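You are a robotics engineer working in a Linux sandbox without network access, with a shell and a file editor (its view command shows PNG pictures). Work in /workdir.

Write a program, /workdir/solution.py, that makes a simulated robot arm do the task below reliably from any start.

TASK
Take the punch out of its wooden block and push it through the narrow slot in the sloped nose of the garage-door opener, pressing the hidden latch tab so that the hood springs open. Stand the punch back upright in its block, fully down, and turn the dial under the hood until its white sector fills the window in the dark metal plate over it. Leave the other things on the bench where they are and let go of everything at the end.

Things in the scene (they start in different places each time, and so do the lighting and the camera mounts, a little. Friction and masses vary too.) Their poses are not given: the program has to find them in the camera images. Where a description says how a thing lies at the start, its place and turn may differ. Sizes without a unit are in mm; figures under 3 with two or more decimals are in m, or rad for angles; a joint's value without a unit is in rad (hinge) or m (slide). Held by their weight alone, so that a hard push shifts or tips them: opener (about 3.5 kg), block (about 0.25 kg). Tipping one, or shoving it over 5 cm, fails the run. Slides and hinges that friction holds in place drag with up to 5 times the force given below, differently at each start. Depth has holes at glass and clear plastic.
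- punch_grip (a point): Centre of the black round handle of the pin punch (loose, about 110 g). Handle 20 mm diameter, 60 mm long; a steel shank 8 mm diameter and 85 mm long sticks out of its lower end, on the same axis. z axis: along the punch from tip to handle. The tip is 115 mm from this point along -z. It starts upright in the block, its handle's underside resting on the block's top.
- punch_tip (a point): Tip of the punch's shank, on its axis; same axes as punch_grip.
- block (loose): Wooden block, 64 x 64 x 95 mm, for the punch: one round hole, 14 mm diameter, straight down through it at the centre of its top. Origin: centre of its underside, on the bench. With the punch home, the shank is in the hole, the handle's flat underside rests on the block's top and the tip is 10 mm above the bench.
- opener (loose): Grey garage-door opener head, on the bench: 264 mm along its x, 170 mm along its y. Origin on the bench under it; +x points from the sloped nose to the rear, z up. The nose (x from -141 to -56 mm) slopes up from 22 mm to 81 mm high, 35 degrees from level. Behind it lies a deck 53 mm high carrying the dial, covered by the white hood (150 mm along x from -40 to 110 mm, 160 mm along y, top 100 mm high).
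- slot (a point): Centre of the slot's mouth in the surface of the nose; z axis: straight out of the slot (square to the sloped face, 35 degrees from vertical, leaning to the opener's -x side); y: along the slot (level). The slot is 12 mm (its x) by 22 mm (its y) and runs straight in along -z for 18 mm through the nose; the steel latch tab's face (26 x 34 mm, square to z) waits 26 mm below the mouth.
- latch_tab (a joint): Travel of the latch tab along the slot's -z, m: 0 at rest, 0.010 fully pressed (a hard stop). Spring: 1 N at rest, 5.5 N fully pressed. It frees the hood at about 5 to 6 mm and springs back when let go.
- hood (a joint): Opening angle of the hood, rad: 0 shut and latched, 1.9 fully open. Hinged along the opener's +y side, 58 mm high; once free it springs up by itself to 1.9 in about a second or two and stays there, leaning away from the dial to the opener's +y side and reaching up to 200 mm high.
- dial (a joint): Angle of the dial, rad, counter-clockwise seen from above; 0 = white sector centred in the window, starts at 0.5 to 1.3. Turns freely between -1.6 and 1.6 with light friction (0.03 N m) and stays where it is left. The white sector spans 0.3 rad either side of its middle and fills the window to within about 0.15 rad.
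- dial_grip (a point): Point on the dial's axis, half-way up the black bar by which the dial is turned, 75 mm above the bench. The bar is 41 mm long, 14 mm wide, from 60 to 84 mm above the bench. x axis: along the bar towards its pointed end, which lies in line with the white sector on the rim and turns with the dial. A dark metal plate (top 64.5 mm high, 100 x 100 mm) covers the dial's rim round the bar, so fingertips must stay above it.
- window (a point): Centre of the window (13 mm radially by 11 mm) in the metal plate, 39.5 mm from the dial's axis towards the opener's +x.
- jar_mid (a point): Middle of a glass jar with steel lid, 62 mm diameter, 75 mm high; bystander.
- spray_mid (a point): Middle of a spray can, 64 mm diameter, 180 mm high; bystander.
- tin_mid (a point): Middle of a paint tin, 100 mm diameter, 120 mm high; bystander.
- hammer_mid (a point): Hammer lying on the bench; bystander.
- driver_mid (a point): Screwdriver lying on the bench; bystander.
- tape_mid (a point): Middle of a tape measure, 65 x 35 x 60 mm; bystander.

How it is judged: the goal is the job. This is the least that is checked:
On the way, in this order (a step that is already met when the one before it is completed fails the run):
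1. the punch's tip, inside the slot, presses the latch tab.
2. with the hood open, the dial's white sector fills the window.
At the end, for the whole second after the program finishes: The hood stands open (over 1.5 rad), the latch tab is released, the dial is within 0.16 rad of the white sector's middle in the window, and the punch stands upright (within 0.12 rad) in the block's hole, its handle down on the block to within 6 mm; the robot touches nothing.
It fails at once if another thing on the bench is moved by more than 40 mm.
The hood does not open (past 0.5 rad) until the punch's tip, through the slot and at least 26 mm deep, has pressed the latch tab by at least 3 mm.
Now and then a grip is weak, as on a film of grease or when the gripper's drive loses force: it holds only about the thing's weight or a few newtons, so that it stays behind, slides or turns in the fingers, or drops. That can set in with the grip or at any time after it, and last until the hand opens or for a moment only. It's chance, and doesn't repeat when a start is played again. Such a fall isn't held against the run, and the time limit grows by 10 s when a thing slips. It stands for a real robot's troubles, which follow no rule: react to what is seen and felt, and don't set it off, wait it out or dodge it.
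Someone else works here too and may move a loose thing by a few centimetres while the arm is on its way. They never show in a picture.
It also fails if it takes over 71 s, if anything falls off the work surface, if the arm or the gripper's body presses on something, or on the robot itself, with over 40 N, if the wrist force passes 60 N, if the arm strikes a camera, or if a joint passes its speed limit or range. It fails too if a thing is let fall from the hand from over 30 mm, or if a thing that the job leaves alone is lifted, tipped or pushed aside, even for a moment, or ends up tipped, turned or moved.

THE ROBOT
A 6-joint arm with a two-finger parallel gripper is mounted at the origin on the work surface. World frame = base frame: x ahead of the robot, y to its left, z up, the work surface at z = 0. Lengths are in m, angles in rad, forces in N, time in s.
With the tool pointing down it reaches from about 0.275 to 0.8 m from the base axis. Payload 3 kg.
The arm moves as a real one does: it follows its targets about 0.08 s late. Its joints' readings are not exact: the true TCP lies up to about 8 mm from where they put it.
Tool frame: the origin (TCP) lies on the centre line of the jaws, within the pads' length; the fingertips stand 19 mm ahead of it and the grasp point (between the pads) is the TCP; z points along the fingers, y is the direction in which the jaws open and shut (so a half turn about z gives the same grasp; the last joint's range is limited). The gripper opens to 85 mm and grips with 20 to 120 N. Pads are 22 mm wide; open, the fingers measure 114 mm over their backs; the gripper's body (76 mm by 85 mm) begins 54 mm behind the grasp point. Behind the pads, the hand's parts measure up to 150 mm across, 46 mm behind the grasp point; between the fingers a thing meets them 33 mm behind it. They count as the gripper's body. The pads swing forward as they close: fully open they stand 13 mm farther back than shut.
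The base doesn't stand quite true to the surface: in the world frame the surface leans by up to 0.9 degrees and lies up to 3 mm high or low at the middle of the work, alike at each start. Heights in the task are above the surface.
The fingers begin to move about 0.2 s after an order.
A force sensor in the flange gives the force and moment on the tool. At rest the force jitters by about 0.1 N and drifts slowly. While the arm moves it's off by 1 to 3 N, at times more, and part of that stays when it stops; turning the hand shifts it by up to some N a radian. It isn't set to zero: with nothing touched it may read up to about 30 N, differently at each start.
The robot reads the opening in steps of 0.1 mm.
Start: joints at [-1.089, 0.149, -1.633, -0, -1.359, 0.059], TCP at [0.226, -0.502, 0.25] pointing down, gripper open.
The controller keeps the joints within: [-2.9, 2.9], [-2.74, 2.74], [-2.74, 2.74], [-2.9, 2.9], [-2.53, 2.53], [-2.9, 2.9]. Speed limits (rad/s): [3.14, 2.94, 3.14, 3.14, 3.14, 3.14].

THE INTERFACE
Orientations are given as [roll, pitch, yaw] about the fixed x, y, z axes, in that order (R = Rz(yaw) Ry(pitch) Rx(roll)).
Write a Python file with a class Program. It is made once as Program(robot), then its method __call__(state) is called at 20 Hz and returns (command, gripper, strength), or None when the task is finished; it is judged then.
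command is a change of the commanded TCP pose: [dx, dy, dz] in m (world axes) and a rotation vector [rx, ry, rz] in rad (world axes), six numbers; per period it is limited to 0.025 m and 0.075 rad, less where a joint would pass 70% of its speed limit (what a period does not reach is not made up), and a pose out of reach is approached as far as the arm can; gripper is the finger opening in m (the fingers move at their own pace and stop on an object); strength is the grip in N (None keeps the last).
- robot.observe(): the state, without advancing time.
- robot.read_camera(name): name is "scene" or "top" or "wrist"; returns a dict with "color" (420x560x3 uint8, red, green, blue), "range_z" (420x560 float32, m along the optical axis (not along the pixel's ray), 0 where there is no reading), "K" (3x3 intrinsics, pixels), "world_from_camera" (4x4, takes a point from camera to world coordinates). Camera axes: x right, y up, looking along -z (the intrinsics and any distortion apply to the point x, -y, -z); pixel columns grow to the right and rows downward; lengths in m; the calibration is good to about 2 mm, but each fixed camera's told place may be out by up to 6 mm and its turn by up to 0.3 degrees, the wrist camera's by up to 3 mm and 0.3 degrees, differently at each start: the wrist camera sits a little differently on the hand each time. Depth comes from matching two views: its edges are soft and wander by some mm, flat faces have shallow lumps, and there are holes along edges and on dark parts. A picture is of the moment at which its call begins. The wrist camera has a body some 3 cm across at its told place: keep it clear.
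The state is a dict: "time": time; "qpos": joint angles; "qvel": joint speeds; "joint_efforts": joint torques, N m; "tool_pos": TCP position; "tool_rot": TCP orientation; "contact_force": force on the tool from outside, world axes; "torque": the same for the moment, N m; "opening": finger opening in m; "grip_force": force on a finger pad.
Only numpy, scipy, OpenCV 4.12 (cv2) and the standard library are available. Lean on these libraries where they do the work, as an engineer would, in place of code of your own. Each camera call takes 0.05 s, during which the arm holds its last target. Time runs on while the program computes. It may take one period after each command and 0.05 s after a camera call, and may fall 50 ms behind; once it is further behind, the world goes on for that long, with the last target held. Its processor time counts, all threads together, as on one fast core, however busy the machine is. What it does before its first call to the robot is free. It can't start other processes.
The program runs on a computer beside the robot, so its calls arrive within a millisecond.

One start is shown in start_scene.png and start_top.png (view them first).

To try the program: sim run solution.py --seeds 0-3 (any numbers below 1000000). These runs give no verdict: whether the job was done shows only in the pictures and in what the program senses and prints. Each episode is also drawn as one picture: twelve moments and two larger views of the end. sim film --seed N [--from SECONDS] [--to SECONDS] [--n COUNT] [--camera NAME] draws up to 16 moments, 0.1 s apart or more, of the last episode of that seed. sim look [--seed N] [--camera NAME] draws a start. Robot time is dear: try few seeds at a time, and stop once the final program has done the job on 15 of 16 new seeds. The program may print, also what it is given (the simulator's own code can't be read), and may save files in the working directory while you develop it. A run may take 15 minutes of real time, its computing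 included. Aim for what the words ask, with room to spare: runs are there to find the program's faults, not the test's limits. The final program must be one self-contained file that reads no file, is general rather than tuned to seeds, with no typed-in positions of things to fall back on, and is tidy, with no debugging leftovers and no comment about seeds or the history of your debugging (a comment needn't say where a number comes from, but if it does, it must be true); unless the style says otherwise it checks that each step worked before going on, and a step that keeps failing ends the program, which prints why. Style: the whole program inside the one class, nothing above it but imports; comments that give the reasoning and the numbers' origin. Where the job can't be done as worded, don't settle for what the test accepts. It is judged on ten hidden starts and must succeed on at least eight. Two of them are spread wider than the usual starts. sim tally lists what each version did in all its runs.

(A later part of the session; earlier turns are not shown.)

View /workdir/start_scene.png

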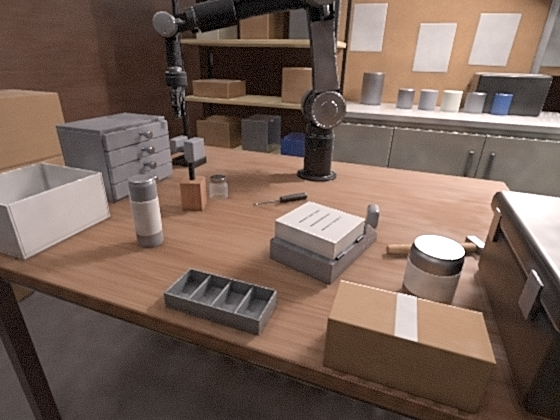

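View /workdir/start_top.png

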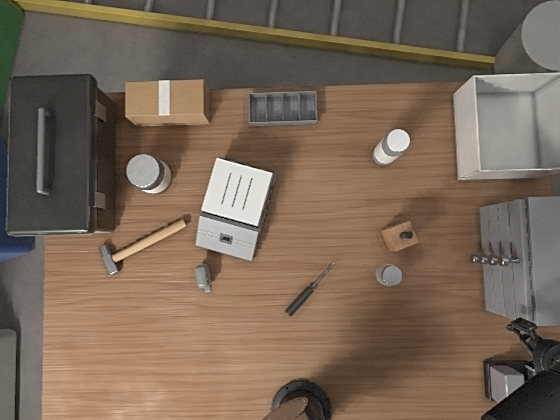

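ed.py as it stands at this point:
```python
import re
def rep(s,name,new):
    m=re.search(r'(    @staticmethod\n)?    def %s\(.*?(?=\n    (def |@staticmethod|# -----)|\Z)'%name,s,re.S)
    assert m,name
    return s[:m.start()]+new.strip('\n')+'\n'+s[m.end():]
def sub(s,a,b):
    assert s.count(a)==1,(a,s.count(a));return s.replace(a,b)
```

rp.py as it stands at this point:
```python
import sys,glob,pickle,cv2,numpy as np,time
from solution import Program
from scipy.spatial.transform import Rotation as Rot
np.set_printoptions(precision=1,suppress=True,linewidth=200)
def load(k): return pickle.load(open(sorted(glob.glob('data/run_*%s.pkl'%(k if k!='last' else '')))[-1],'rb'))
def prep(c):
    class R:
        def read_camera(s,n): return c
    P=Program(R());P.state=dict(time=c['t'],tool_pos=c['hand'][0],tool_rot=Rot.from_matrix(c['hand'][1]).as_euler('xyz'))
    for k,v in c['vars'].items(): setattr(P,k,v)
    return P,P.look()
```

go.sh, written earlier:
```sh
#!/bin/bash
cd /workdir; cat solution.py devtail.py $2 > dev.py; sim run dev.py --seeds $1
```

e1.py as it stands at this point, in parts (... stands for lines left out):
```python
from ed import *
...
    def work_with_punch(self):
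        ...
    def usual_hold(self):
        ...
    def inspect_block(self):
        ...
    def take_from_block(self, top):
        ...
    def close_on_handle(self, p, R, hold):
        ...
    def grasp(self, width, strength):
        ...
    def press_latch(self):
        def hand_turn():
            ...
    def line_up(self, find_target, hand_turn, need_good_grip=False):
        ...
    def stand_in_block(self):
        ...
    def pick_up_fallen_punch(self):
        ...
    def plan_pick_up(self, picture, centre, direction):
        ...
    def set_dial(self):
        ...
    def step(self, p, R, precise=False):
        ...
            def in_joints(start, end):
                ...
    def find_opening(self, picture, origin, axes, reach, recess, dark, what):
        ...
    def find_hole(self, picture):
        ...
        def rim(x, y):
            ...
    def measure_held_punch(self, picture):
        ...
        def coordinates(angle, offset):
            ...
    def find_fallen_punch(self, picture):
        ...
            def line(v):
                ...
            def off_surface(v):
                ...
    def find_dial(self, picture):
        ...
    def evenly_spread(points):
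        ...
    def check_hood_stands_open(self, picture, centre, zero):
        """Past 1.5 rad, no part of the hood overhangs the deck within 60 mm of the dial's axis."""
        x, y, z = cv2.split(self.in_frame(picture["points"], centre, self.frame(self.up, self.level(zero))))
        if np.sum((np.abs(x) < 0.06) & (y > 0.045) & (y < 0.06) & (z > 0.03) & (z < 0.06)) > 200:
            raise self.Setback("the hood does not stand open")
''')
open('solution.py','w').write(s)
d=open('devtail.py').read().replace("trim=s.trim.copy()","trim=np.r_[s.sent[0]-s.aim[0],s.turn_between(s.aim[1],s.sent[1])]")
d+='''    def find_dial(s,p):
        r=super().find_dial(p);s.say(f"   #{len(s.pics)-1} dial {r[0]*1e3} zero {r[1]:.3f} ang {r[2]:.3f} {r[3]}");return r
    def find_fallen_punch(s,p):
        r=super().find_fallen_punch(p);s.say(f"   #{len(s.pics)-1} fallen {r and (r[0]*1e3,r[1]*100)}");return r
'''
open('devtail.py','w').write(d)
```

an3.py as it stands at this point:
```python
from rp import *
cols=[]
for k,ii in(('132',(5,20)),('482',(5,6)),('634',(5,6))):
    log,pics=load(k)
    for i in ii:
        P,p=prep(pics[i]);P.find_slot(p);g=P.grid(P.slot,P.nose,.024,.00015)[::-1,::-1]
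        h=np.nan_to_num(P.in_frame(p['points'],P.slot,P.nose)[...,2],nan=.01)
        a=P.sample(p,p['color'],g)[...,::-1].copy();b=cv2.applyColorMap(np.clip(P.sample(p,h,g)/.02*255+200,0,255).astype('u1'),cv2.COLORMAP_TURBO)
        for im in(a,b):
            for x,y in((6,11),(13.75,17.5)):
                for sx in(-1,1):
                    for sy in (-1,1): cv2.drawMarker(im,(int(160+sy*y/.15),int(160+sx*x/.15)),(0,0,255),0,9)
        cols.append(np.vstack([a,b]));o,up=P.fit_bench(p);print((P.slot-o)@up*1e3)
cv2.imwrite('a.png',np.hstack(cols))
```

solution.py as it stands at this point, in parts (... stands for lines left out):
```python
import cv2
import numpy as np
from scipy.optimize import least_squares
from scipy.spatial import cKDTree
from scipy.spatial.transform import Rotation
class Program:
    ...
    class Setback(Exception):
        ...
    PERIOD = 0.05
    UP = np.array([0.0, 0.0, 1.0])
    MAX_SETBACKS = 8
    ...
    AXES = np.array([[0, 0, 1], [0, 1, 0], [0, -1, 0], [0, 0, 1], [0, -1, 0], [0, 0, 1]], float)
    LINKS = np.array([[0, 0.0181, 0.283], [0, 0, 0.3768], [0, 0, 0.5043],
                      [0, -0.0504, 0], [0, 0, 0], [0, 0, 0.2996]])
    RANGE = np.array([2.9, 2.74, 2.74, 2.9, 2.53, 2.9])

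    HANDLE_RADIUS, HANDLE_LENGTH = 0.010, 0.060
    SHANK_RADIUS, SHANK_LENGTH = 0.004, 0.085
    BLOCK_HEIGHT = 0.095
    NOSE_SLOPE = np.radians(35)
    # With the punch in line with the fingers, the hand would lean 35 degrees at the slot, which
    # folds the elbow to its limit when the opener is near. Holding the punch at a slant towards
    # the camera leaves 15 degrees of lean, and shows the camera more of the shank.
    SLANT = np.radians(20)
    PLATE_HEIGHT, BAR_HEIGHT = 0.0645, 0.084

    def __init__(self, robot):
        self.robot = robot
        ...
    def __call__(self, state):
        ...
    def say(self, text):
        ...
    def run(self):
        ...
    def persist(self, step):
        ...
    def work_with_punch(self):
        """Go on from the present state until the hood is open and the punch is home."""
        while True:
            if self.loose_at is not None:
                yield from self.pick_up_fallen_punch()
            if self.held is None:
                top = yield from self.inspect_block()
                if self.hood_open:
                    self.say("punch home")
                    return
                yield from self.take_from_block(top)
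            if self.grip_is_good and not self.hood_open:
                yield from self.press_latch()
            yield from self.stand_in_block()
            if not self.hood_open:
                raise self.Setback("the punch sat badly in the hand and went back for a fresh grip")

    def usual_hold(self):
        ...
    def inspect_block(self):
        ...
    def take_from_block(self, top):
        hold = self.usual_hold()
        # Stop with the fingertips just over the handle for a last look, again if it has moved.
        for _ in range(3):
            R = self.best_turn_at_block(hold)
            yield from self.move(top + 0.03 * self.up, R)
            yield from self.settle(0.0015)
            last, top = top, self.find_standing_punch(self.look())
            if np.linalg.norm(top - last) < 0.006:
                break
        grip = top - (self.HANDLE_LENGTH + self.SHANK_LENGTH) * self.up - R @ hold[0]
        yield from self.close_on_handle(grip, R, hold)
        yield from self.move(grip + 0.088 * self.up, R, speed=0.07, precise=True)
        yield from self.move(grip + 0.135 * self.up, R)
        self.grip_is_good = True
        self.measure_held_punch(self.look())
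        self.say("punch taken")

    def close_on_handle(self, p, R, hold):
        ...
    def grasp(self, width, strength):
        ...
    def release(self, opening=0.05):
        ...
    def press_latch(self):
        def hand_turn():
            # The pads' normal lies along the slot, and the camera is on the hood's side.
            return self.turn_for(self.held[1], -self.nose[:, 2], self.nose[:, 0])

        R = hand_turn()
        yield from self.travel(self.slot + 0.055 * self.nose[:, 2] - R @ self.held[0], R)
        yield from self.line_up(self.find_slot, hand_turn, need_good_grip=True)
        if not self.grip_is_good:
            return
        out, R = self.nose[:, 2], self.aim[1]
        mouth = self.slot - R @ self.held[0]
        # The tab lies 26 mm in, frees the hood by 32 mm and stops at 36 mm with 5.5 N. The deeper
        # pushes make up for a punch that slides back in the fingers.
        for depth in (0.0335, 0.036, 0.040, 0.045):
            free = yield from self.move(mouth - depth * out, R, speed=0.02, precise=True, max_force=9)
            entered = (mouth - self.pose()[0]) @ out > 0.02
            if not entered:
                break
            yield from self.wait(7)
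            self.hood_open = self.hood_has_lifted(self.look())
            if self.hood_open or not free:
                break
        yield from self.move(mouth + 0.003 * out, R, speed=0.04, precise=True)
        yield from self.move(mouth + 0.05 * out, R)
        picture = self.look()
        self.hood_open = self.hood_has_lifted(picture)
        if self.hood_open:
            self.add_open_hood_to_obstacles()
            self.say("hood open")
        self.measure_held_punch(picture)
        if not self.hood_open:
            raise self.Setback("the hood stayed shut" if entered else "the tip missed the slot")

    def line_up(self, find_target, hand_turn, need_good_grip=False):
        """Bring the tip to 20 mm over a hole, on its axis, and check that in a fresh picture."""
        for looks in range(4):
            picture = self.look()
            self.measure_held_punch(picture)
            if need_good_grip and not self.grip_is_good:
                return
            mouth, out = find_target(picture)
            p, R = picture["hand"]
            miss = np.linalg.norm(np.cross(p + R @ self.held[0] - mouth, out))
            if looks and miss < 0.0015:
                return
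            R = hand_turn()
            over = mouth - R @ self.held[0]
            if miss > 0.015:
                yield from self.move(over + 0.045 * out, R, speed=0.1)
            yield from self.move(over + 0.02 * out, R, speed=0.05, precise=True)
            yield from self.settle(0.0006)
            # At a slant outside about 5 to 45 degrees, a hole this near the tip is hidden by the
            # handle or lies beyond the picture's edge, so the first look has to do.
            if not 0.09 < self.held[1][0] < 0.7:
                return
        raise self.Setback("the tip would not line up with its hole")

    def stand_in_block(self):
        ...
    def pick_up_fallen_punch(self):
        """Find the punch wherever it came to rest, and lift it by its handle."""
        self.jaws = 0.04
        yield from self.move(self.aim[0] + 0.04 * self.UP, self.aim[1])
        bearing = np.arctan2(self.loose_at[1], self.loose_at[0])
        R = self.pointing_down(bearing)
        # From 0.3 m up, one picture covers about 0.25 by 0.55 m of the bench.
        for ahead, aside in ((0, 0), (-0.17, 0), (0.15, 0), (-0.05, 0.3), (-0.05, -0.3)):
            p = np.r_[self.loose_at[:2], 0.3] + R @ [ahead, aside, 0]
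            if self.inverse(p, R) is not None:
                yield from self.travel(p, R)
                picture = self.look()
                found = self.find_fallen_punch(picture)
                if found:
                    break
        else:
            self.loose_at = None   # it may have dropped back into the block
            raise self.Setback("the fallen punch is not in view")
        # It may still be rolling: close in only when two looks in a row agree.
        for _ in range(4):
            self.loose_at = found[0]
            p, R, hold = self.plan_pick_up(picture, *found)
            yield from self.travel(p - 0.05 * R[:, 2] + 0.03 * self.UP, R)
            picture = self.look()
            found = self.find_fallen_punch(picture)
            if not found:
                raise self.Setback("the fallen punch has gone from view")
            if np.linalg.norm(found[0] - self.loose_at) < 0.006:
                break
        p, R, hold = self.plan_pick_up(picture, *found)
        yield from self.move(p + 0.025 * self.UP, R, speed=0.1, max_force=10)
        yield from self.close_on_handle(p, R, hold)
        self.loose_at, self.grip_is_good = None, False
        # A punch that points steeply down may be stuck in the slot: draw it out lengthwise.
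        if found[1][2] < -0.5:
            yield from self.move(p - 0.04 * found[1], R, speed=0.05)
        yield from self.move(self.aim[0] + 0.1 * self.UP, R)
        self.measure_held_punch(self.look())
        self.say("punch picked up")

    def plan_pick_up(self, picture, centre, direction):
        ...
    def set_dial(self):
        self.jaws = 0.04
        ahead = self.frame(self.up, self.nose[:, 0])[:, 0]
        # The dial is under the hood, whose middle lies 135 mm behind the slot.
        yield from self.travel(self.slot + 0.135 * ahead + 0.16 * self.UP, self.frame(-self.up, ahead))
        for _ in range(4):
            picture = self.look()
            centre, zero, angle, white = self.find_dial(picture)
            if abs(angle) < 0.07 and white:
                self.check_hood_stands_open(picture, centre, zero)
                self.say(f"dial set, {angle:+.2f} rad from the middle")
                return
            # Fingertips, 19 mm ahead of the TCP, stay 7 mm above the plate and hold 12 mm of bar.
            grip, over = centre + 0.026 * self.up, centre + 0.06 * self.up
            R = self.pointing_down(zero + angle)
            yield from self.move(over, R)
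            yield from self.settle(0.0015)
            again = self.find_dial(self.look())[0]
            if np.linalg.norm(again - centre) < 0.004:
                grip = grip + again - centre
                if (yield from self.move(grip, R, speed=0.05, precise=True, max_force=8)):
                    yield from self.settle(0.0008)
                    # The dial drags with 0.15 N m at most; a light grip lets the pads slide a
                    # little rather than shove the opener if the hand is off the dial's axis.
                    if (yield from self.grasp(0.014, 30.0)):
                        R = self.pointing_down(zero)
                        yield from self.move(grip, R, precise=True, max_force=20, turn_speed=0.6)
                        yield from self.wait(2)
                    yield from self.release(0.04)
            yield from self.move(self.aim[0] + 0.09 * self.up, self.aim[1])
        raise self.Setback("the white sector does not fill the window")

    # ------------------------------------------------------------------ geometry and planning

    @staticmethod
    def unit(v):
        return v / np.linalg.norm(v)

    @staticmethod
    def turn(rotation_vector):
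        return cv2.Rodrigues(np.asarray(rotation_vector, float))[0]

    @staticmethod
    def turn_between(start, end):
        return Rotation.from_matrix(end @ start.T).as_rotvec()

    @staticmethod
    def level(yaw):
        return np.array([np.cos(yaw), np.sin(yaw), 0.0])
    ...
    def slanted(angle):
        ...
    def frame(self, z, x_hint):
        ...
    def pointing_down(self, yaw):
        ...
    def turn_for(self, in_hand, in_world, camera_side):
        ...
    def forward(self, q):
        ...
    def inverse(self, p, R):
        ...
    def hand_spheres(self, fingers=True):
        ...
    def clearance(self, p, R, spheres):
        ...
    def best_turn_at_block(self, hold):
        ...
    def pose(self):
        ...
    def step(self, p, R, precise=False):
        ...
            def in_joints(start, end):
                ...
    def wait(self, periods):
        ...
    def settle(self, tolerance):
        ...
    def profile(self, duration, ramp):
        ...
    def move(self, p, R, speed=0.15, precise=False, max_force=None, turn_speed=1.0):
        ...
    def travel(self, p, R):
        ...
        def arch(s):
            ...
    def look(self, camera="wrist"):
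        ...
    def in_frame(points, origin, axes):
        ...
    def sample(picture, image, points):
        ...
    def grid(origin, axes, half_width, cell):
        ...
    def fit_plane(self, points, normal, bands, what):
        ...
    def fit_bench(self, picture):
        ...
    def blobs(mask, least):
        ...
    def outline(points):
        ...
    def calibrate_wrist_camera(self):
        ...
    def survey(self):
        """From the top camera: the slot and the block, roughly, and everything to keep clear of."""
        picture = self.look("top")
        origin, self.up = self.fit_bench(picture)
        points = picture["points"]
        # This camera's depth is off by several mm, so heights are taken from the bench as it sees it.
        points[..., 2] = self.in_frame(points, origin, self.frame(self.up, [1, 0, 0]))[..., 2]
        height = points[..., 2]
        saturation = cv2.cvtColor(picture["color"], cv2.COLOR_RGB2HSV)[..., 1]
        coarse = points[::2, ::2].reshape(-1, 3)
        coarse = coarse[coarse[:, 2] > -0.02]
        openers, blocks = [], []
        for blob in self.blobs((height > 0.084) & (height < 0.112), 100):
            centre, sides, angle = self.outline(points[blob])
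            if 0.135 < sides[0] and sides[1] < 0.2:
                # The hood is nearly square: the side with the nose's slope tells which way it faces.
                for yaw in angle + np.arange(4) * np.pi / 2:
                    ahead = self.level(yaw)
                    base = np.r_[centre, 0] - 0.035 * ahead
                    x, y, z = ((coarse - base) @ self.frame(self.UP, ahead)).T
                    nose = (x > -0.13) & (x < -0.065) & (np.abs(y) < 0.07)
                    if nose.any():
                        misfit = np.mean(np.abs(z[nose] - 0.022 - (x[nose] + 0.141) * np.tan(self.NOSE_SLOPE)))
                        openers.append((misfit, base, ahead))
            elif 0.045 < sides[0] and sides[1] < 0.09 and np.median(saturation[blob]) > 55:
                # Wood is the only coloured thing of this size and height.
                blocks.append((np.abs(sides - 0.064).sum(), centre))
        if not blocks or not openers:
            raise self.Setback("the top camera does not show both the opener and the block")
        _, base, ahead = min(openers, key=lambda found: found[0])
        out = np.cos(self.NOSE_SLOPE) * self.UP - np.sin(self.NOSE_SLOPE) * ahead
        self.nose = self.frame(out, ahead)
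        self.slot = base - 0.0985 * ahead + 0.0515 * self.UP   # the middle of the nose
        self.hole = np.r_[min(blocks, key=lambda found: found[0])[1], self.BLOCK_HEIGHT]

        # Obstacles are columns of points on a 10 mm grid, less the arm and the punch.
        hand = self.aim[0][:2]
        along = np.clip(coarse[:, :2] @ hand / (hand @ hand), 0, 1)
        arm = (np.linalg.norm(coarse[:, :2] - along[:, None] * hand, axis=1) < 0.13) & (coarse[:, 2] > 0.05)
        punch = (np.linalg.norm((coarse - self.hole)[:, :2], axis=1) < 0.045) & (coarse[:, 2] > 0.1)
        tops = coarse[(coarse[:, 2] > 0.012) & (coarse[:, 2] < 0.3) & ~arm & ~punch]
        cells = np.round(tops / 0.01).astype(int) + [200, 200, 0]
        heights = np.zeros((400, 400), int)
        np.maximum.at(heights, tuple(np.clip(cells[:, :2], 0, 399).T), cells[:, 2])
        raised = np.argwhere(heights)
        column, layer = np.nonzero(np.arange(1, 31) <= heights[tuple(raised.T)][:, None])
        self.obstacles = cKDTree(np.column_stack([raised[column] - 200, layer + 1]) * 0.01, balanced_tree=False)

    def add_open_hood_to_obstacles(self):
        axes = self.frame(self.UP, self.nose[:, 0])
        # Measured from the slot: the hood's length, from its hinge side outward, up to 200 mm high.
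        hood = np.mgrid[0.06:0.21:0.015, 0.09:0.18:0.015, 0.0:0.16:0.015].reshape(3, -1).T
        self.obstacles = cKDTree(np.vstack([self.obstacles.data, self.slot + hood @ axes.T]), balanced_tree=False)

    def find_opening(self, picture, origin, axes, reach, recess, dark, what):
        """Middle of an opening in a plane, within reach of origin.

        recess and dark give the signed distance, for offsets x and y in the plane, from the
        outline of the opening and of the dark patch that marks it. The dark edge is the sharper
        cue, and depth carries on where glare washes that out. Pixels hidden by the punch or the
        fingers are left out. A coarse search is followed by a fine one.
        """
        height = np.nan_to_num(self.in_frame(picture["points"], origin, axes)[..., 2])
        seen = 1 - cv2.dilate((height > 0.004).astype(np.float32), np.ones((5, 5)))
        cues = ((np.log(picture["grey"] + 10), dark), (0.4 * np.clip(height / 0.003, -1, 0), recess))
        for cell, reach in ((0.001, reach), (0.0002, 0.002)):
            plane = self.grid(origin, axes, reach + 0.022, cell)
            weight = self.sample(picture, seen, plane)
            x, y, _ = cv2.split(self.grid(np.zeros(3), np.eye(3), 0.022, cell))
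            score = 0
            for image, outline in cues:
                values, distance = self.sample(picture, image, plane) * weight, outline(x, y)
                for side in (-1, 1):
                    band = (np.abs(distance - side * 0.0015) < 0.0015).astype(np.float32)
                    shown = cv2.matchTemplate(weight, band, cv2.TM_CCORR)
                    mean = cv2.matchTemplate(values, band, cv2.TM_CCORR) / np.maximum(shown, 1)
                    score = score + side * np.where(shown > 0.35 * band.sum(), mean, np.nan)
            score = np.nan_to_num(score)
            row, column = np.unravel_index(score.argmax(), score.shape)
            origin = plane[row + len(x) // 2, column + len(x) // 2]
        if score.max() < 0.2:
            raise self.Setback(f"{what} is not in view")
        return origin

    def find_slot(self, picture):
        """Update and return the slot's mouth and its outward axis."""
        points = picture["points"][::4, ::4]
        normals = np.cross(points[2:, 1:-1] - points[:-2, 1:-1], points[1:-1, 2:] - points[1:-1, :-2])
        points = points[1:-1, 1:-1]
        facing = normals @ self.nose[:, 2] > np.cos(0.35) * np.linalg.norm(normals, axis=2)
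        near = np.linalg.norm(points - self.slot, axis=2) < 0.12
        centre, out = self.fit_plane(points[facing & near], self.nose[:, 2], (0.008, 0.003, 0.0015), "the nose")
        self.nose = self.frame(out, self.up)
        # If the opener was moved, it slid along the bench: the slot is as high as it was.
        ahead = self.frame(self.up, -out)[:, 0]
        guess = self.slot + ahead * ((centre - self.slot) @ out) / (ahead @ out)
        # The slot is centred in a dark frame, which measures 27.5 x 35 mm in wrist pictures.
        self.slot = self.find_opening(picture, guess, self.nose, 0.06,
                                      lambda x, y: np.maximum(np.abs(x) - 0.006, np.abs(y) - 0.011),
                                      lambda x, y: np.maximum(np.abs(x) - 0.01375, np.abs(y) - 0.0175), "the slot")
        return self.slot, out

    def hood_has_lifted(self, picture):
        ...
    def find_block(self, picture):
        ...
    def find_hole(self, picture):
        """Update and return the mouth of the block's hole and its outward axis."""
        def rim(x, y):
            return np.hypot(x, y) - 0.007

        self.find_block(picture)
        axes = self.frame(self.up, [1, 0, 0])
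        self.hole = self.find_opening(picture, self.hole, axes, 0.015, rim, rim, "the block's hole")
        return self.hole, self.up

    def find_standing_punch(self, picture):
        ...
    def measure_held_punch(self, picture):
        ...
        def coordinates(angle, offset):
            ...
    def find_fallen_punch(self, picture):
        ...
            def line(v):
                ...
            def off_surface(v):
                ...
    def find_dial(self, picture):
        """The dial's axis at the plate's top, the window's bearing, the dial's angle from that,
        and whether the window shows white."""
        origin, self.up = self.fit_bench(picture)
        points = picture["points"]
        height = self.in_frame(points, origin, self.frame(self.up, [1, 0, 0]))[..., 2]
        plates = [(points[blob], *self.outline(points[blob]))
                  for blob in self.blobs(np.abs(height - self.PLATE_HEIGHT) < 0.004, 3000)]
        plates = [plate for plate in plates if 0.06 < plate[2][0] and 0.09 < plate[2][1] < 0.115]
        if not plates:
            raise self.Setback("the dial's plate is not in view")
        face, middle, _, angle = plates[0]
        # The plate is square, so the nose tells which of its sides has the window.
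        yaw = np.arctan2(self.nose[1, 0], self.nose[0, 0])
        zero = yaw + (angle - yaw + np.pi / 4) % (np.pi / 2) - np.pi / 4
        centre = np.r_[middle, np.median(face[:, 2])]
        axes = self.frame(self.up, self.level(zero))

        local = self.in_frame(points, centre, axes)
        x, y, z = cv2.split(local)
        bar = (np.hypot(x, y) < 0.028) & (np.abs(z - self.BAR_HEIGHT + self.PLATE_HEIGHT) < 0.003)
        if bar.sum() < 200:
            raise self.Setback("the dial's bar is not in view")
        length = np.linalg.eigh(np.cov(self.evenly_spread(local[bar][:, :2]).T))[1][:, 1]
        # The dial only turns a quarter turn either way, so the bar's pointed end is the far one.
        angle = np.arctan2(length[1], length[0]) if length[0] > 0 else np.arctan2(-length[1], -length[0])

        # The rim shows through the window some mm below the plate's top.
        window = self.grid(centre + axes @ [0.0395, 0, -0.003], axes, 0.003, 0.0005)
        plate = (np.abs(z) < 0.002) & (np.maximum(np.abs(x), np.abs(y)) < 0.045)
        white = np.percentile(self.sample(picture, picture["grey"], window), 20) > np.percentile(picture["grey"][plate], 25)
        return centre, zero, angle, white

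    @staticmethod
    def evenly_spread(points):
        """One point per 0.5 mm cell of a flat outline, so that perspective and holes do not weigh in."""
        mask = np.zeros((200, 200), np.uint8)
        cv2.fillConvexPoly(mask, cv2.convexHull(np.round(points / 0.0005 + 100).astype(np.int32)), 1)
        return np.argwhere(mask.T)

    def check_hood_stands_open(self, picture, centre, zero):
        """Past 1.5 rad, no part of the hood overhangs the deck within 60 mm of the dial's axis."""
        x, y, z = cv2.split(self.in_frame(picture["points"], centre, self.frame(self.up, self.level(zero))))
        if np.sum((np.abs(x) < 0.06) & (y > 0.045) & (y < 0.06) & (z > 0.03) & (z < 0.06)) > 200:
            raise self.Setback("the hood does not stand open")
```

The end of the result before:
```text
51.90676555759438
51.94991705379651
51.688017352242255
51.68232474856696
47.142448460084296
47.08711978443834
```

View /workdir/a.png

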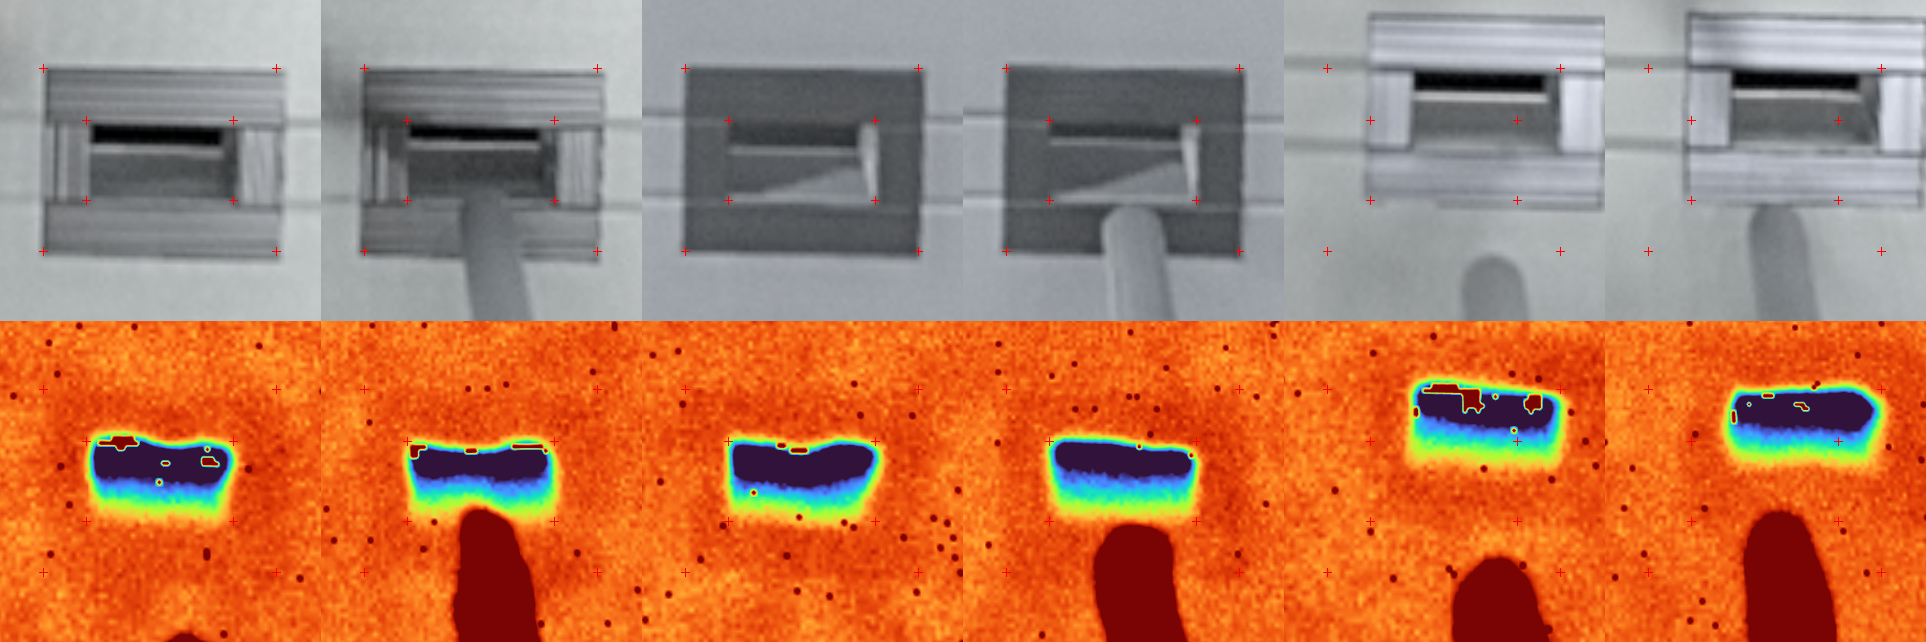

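```bash
cd /workdir; cat > e2.py <<'E'
from ed import *
s=open('solution.py').read()
s=rep(s,'find_opening','''
    def find_opening(self, picture, origin, axes, reach, recess, edge, what):
        """Middle of an opening in a plane, within reach (along x and y) of origin.

        recess and edge give the signed distance, for offsets x and y in the plane, from the
        opening's outline and from an outline that shows in colour. Depth finds the opening in any
        light, to about a mm. The colour edge then sharpens that; only its strength is used, since
        glare can turn dark metal bright. Pixels hidden by the punch or the fingers are left out.
        """
        height = self.in_frame(picture["points"], origin, axes)[..., 2]
        seen = (1 - cv2.dilate((height > 0.004).astype(np.float32), np.ones((5, 5)))) * np.isfinite(height)
        sunken = np.clip(-np.nan_to_num(height) / 0.003, 0, 1)

        def mean_over(band, values):
            band = band.astype(np.float32)
            shown = cv2.matchTemplate(weight, band, cv2.TM_CCORR)
            total = cv2.matchTemplate(values * weight, band, cv2.TM_CCORR)
            return np.where(shown > 0.35 * band.sum(), total / np.maximum(shown, 1), np.nan)

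        for cell, reach, fine in ((0.001, np.array(reach), False), (0.0002, np.full(2, 0.0016), True)):
            plane = self.grid(origin, axes, reach + 0.02, cell)
            x, y, _ = cv2.split(self.grid(np.zeros(3), np.eye(3), (0.02, 0.02), cell))
            weight, depth = self.sample(picture, seen, plane), self.sample(picture, sunken, plane)
            score = (mean_over(np.abs(recess(x, y) + 0.0015) < 0.0015, depth)
                     - mean_over(np.abs(recess(x, y) - 0.0015) < 0.0015, depth))
            if not np.any(score > 0.35):
                raise self.Setback(f"{what} is not in view")
            if fine:
                shade = np.log(self.sample(picture, picture["grey"], plane) + 10)
                change_per_mm = np.hypot(*np.gradient(shade, cell * 1000))
                score += 3 * np.nan_to_num(mean_over(np.abs(edge(x, y)) < 0.0003, np.minimum(change_per_mm, 0.5)))
            row, column = np.unravel_index(np.nanargmax(score), score.shape)
            origin = plane[row + len(x) // 2, column + len(x) // 2]
        return origin
''')
s=rep(s,'grid','''
    @staticmethod
    def grid(origin, axes, half_widths, cell):
        x, y = (np.arange(-round(half / cell), round(half / cell) + 1) * cell for half in half_widths)
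        return origin + x[:, None, None] * axes[:, 0] + y[None, :, None] * axes[:, 1]
''')
a=s.index("        self.nose = self.frame(out, self.up)");b=s.index("        return self.slot, out")
s=s[:a]+'''        bench, self.up = self.fit_bench(picture)
        self.nose = self.frame(out, self.up)
        # Wherever the opener has got to, the slot is in the nose's plane and half-way up it.
        guess = self.slot + out * ((centre - self.slot) @ out)
        guess += self.nose[:, 0] * (self.SLOT_HEIGHT - (guess - bench) @ self.up) / np.sin(self.NOSE_SLOPE)
        # It is centred in a metal frame, which measures 28 x 36 mm in wrist pictures.
        self.slot = self.find_opening(picture, guess, self.nose, (0.008, 0.06),
                                      lambda x, y: np.maximum(np.abs(x) - 0.006, np.abs(y) - 0.011),
                                      lambda x, y: np.maximum(np.abs(x) - 0.014, np.abs(y) - 0.018), "the slot")
'''+s[b:]
s=sub(s,"self.hole, axes, 0.015, rim","self.hole, axes, (0.015, 0.015), rim")
s=sub(s,"axes, 0.003, 0.0005)","axes, (0.003, 0.003), 0.0005)")
s=sub(s,"    NOSE_SLOPE = np.radians(35)\n","    NOSE_SLOPE = np.radians(35)\n    SLOT_HEIGHT = 0.0515   # the middle of the nose, which is where wrist pictures show the slot\n")
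s=sub(s,"0.0515 * self.UP   # the middle of the nose","self.SLOT_HEIGHT * self.UP")
s=rep(s,'hood_has_lifted','''
    def hood_angle(self):
        """Angle of the hood's leading edge about its hinge, from the top camera.

        The shut hood reads 0.26 rad, since its top is 42 mm above the hinge and 160 mm wide.
        """
        picture = self.look("top")
        bench, up = self.fit_bench(picture)
        foot = self.slot - up * ((self.slot - bench) @ up)
        x, y, z = cv2.split(self.in_frame(picture["points"][::2, ::2], foot, self.frame(up, self.nose[:, 0])))
        across, above = 0.08 - y, z - 0.058
        hood = (np.abs(x - 0.135) < 0.045) & (z > 0.09) & (np.abs(np.hypot(across, above) - 0.14) < 0.035)
        if hood.sum() < 15:
            raise self.Setback("the top camera does not show the hood")
        return np.percentile(np.arctan2(above[hood], across[hood]), 15)
''')
s=sub(s,"self.hood_open = self.hood_has_lifted(self.look())\n            if self.hood_open or not free:","if self.hood_angle() > 0.4 or not free:")
s=sub(s,"""        picture = self.look()
        self.hood_open = self.hood_has_lifted(picture)
""","        self.hood_open = self.hood_angle() > 0.5\n")
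s=sub(s,"        self.measure_held_punch(picture)\n        if not self.hood_open","        self.measure_held_punch(self.look())\n        if not self.hood_open")
s=sub(s,"""                if self.hood_open:
                    self.say("punch home")""","""                self.hood_open = self.hood_open and self.hood_angle() > 1.5
                if self.hood_open:
                    self.say("punch home, hood fully open")""")
s=rep(s,'check_hood_stands_open','').rstrip()+'\n'
s=sub(s,"                self.check_hood_stands_open(picture, centre, zero)\n","")
s=sub(s,"""            picture = self.look()
            centre, zero, angle, white = self.find_dial(picture)
""","            centre, zero, angle, white = self.find_dial(self.look())\n")
s=sub(s,"""        # The dial is under the hood, whose middle lies 135 mm behind the slot.
        yield from self.travel(self.slot + 0.135 * ahead + 0.16 * self.UP, self.frame(-self.up, ahead))
""","""        # The dial is under the hood, whose middle lies 135 mm behind the slot. From 25 mm short of
        # that the fingers hide none of the plate.
        yield from self.travel(self.slot + 0.11 * ahead + 0.18 * self.UP, self.frame(-self.up, ahead))
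""")
s=sub(s,"yield from self.move(self.aim[0] + 0.09 * self.up, self.aim[1])","""yield from self.move(self.aim[0] + 0.04 * self.up, self.aim[1])
            yield from self.move(centre + 0.14 * self.up - 0.02 * ahead, self.pointing_down(zero), speed=0.2)""")
a=s.index("        bar = (np.hypot");b=s.index("        # The dial only turns")
s=s[:a]+'''        at_bar_top = (np.hypot(x, y) < 0.028) & (np.abs(z - self.BAR_HEIGHT + self.PLATE_HEIGHT) < 0.003)
        bar = max(self.blobs(at_bar_top, 200), key=lambda blob: len(blob[0]), default=None)
        if bar is None:
            raise self.Setback("the dial's bar is not in view")
        length = np.linalg.eigh(np.cov(self.evenly_spread(local[bar][:, :2]).T))[1][:, 1]
'''+s[b:]
a=s.index("        # The rim shows");b=s.index("        return centre, zero, angle")
s=s[:a]+'''        # The window is in shade, so it is compared with the dial's dark face round the bar.
        window = self.grid(centre + axes @ [0.0395, 0, -0.003], axes, (0.003, 0.003), 0.0005)
        dark_face = (np.hypot(x, y) < 0.022) & (z < 0)
        white = np.percentile(self.sample(picture, picture["grey"], window), 20) > 1.3 * np.median(picture["grey"][dark_face])
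'''+s[b:]
open('solution.py','w').write(s)
open('devtail.py','a').write('''    def hood_angle(s):
        r=super().hood_angle();s.say(f"   hood {r:.2f}");return r
''')
E
python3 e2.py; python3 an3.py; python3 - <<'E'
from rp import *
for k,ii in(('482',(12,13,14)),('132',(-2,-1))):
  log,pics=load(k)
  for i in ii:
    P,p=prep(pics[i]);r=P.find_dial(p);ax=P.frame(P.up,P.level(r[1]));x,y,z=cv2.split(P.in_frame(p['points'],r[0],ax))
    print(r[0]*1e3,r[1:],np.percentile(P.sample(p,p['grey'],P.grid(r[0]+ax@[.0395,0,-.003],ax,(.003,.003),.0005)),[20,50]),np.median(p['grey'][(np.hypot(x,y)<.022)&(z<0)]))
for k,ii in(('482',(9,10)),('634',(8,9))):
  log,pics=load(k)
  for i in ii:
    P,p=prep(pics[i]);print(P.find_hole(p)[0]*1e3)
E
```

View /workdir/a.png

```text
[590.7 186.2  69. ] (np.float64(0.2467505635588978), np.float64(0.8956194644902709), np.False_) [62.  68.5] 66.0
[591.7 184.9  69.3] (np.float64(0.25642657681321235), np.float64(0.9319265759792305), np.False_) [47.4 51.4] 69.0
[592.5 184.4  69.1] (np.float64(0.24627748628075885), np.float64(0.034724190673733196), np.True_) [137.6 150. ] 67.0
[664.7  82.8  70.8] (np.float64(-0.29235197077286557), np.float64(1.1984745720195145), np.False_) [35.2 41.8] 49.0
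[665.   82.8  71.1] (np.float64(-0.3087285472640898), np.float64(1.222052621303428), np.False_) [30.6 38. ] 45.0
[ 530.7 -236.6  102.4]
[ 530.9 -236.6  102.5]
[ 620.2 -313.7  104. ]
[ 620.7 -313.6  104. ]
Traceback (most recent call last):
  File "/workdir/an3.py", line 6, in <module>
    P,p=prep(pics[i]);P.find_slot(p);g=P.grid(P.slot,P.nose,.024,.00015)[::-1,::-1]
                                       ~~~~~~^^^^^^^^^^^^^^^^^^^^^^^^^^^
  File "/workdir/solution.py", line 587, in grid
    x, y = (np.arange(-round(half / cell), round(half / cell) + 1) * cell for half in half_widths)
                                                                                      ^^^^^^^^^^^
TypeError: 'float' object is not iterable
```

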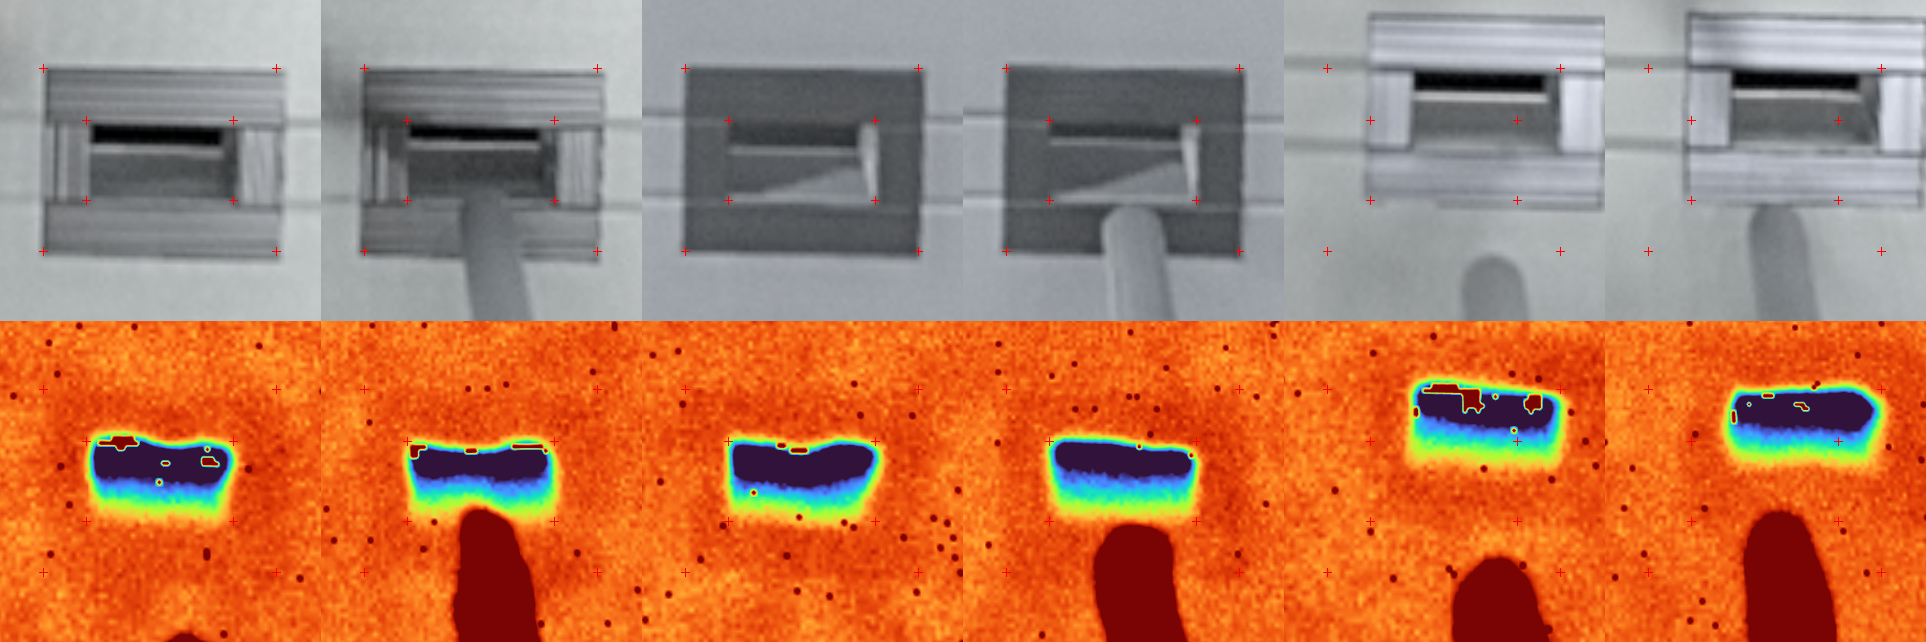

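```bash
cd /workdir; sed -i 's/P.nose,.024,/P.nose,(.024,.024),/; s/(13.75,17.5)/(14,18)/' an3.py; python3 an3.py; python3 - <<'E'
from ed import *
s=open('solution.py').read()
s=sub(s,'''        if hood.sum() < 15:
            raise self.Setback("the top camera does not show the hood")
        return np.percentile(np.arctan2(above[hood], across[hood]), 15)
''','''        return np.percentile(np.arctan2(above[hood], across[hood]), 15) if hood.sum() >= 15 else 0.0
''')
s=sub(s,"from the top camera.\n\n        The shut","from the top camera; 0 if unseen.\n\n        The shut")
s=sub(s,"abs(angle) < 0.07","abs(angle) < 0.08")
open('solution.py','w').write(s)
E
./go.sh 2-5
```

View /workdir/a.png

```text
51.61588362098532
51.61465787801824
51.613123016930835
51.61474877942411
51.84522611409934
51.73928935393256
seed 2: ran (40.45 s)
  peaks (forces smoothed over 0.04 s; joint_speed as a share of its limit): {'wrist_N': 20.27, 'joint_speed': 0.42}; upsets: ['opener was moved 19 mm at 13.4 s']
  printed:
      2.1 s     #2 top [ 620.7 -312.8  163.9] rel [ 0.3  1.2 59.9]
      3.2 s     #3 top [ 620.7 -312.4  163.8] rel [ 0.8  1.8 59.7]
      7.7 s     #4 held [ 39.1  -0.  109.3] 20.1
      7.7 s  punch taken
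      9.8 s     #5 held [ 38.9  -0.2 108.9] 20.1
      9.8 s     slot [454.2 -46.6  55.6] rel [ 3.1  1.4 53.2]
     11.8 s     #6 held [ 39.   -0.2 109.4] 20.1
     11.8 s     slot [454.1 -46.4  55.5] rel [-0.2 -0.7 19.5]
     14.6 s     hood 0.28
     14.6 s     #8 held [ 38.4  -0.2 108.8] 20.0
     14.6 s  setback: the tip missed the slot
     15.4 s     #9 held [ 38.8  -0.  109. ] 20.1
     15.4 s     slot [470.3 -55.9  55.1] rel [-11.6   9.   65.9]
     16.9 s     #10 held [ 38.9  -0.1 108.9] 20.1
     16.9 s     slot [471.4 -55.6  55.8] rel [-1.2 -0.1 19.9]
     20.2 s     hood 1.97
     21.9 s     hood 1.97
     21.9 s  hood open
     21.9 s     #13 held [ 38.8  -0.1 108.6] 20.1
     24.1 s     #14 held [ 39.   -0.  109.3] 20.1
     24.1 s     hole [ 620.  -313.8  104. ] rel [ 0.6  1.  49.3]
     25.1 s     #15 held [ 39.   -0.1 109.4] 20.0
     25.1 s     hole [ 620.6 -313.6  104.1] rel [-0.4 -0.2 20.3]
     30.2 s     #16 top [ 621.2 -313.7  163.8] rel [ 0.7  0.9 59.6]
     30.2 s     hood 1.97
     30.2 s  punch home, hood fully open
     31.7 s     #18 dial [598.9 -88.8  70.5] zero -0.259 ang 0.965 False
     33.5 s     #19 dial [599.2 -89.2  70.7] zero -0.259 ang 0.988 False
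     39.1 s     #20 dial [599.5 -90.   70.6] zero -0.268 ang -0.019 True
     39.1 s  dial set, -0.02 rad from the middle
     39.1 s  done
    id 218388705 maxcpu 0.179 shift [ 1.3 -1.   0. ]
seed 3: ran (36.3 s)
  peaks (forces smoothed over 0.04 s; joint_speed as a share of its limit): {'wrist_N': 15.94, 'joint_speed': 0.39}; upsets: ['opener was moved 25 mm at 8.3 s']
  printed:
      2.0 s     #2 top [ 572.5 -317.1  165.6] rel [-0.1  0.6 59.6]
      2.6 s     #3 top [ 572.4 -316.7  165.5] rel [ 0.1  0.9 59.6]
      7.0 s     #4 held [ 39.4  -0.1 109.7] 20.0
      7.0 s  punch taken
      9.1 s     #5 held [ 39.5  -0.  109.6] 20.1
      9.1 s     slot [441.   49.4  56.6] rel [ 12.8 -28.6  45.7]
     11.6 s     #6 held [ 39.3  -0.2 109.4] 20.0
     11.6 s     slot [440.6  49.8  56.3] rel [-0.1 -0.6 20.5]
     14.8 s     hood 1.96
     16.6 s     hood 1.94
     16.6 s  hood open
     16.6 s     #9 held [ 39.2  -0.2 108.9] 20.1
     18.9 s     #10 held [ 39.5  -0.1 109.7] 20.0
     18.9 s     hole [ 572.3 -317.6  106. ] rel [ 0.2  0.7 49. ]
     20.6 s     #11 held [ 39.3  -0.1 109.4] 20.0
     20.6 s     hole [ 572.4 -317.7  106. ] rel [ 0.2  0.2 20.3]
     25.7 s     #12 top [ 573.5 -318.1  165.3] rel [ 0.6  0.  59.3]
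     25.7 s     hood 1.95
     25.7 s  punch home, hood fully open
     27.6 s     #14 dial [573.3  56.8  71.8] zero 0.034 ang 1.063 False
     29.2 s     #15 dial [574.6  55.4  71.6] zero 0.039 ang 1.104 False
     35.0 s     #16 dial [574.8  54.5  71.7] zero 0.026 ang 0.056 True
     35.0 s  dial set, +0.06 rad from the middle
     35.0 s  done
    id 218389078 maxcpu 0.223 shift [-1.4 -0.6  0. ]
seed 4: ran (33.95 s)
  peaks (forces smoothed over 0.04 s; joint_speed as a share of its limit): {'wrist_N': 13.74, 'joint_speed': 0.34}
  printed:
      1.9 s     #2 top [ 571.1 -361.1  162.9] rel [ 0.8  0.4 59.5]
      2.6 s     #3 top [ 570.6 -360.3  162.8] rel [ 0.3  1.3 59.5]
      7.0 s     #4 held [ 39.3  -0.1 109.4] 20.0
      7.0 s  punch taken
      9.2 s     #5 held [ 39.4  -0.1 109.4] 20.1
      9.2 s     slot [533.2  39.5  54.7] rel [-1.7 -2.3 56.2]
     10.3 s     #6 held [ 39.3  -0.2 109.4] 20.0
     10.3 s     slot [533.4  39.5  54.8] rel [-0.2  0.  20. ]
     13.7 s     hood 1.97
     15.4 s     hood 1.98
     15.4 s  hood open
     15.4 s     #9 held [ 39.2  -0.1 108.9] 20.1
     17.6 s     #10 held [ 39.5   0.  109.5] 20.1
     17.6 s     hole [ 570.2 -361.2  103.5] rel [ 1.1  0.6 49.9]
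     18.7 s     #11 held [ 37.5  -0.1 104.2] 20.1
     18.7 s     hole [ 570.3 -361.2  103.4] rel [ 0.2  0.  26.1]
     23.4 s     #12 top [ 570.7 -361.2  162.9] rel [ 0.2  0.4 59.4]
     23.4 s     hood 1.97
     23.4 s  punch home, hood fully open
     25.2 s     #14 dial [661.    6.6  69.9] zero -0.270 ang 1.051 False
     26.9 s     #15 dial [661.3   5.2  69.5] zero -0.264 ang 1.059 False
     32.6 s     #16 dial [661.6   5.1  69.8] zero -0.270 ang 0.029 True
     32.6 s  dial set, +0.03 rad from the middle
     32.6 s  done
    id 218389056 maxcpu 0.173 shift [-1.8 -0.5  0. ]
seed 5: ran (35.35 s)
  peaks (forces smoothed over 0.04 s; joint_speed as a share of its limit): {'wrist_N': 14.58, 'joint_speed': 0.31}
  printed:
      1.5 s     #2 top [ 404.1 -342.6  161.3] rel [ 0.2  0.6 59.5]
      2.2 s     #3 top [ 404.6 -342.5  161.3] rel [ 0.2  1.1 59.6]
      6.6 s     #4 held [ 39.2   0.3 109.3] 20.1
      6.6 s  punch taken
      9.0 s     #5 held [ 39.2   0.2 109.6] 20.0
      9.0 s     slot [520.8 208.   54.2] rel [-1.3  1.9 55.8]
     11.1 s     #6 held [ 39.2   0.  109.5] 20.1
     11.1 s     slot [521.  208.   54.2] rel [-0.4 -0.4 19.9]
     14.3 s     hood 2.00
     16.1 s     hood 2.00
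     16.1 s  hood open
     16.1 s     #9 held [ 38.8   0.2 109.3] 20.0
     18.6 s     #10 held [ 39.1   0.1 109.4] 20.0
     18.6 s     hole [ 404.5 -343.4  101.7] rel [ 0.7 -0.1 50.8]
     19.8 s     #11 held [ 39.2   0.4 109.2] 20.1
     19.8 s     hole [ 404.5 -343.4  101.8] rel [ 0.1 -0.5 19.9]
     24.9 s     #12 top [ 404.8 -343.5  161.3] rel [ 0.8  0.1 59.6]
     24.9 s     hood 2.00
     24.9 s  punch home, hood fully open
     27.4 s     #14 dial [652.1 190.6  68.9] zero -0.151 ang 0.724 False
     28.7 s     #15 dial [651.6 189.7  68.9] zero -0.145 ang 0.746 False
     34.0 s     #16 dial [652.5 189.3  68.9] zero -0.160 ang 0.026 True
     34.0 s  dial set, +0.03 rad from the middle
     34.0 s  done
    id 218388981 maxcpu 0.207 shift [-2.9 -1.3  0. ]
seed 2 drawn, picture: /workdir/pics/film_17_2.png
seed 3 drawn, picture: /workdir/pics/film_17_3.png
seed 4 drawn, picture: /workdir/pics/film_17_4.png
seed 5 drawn, picture: /workdir/pics/film_17_5.png
4 run
```

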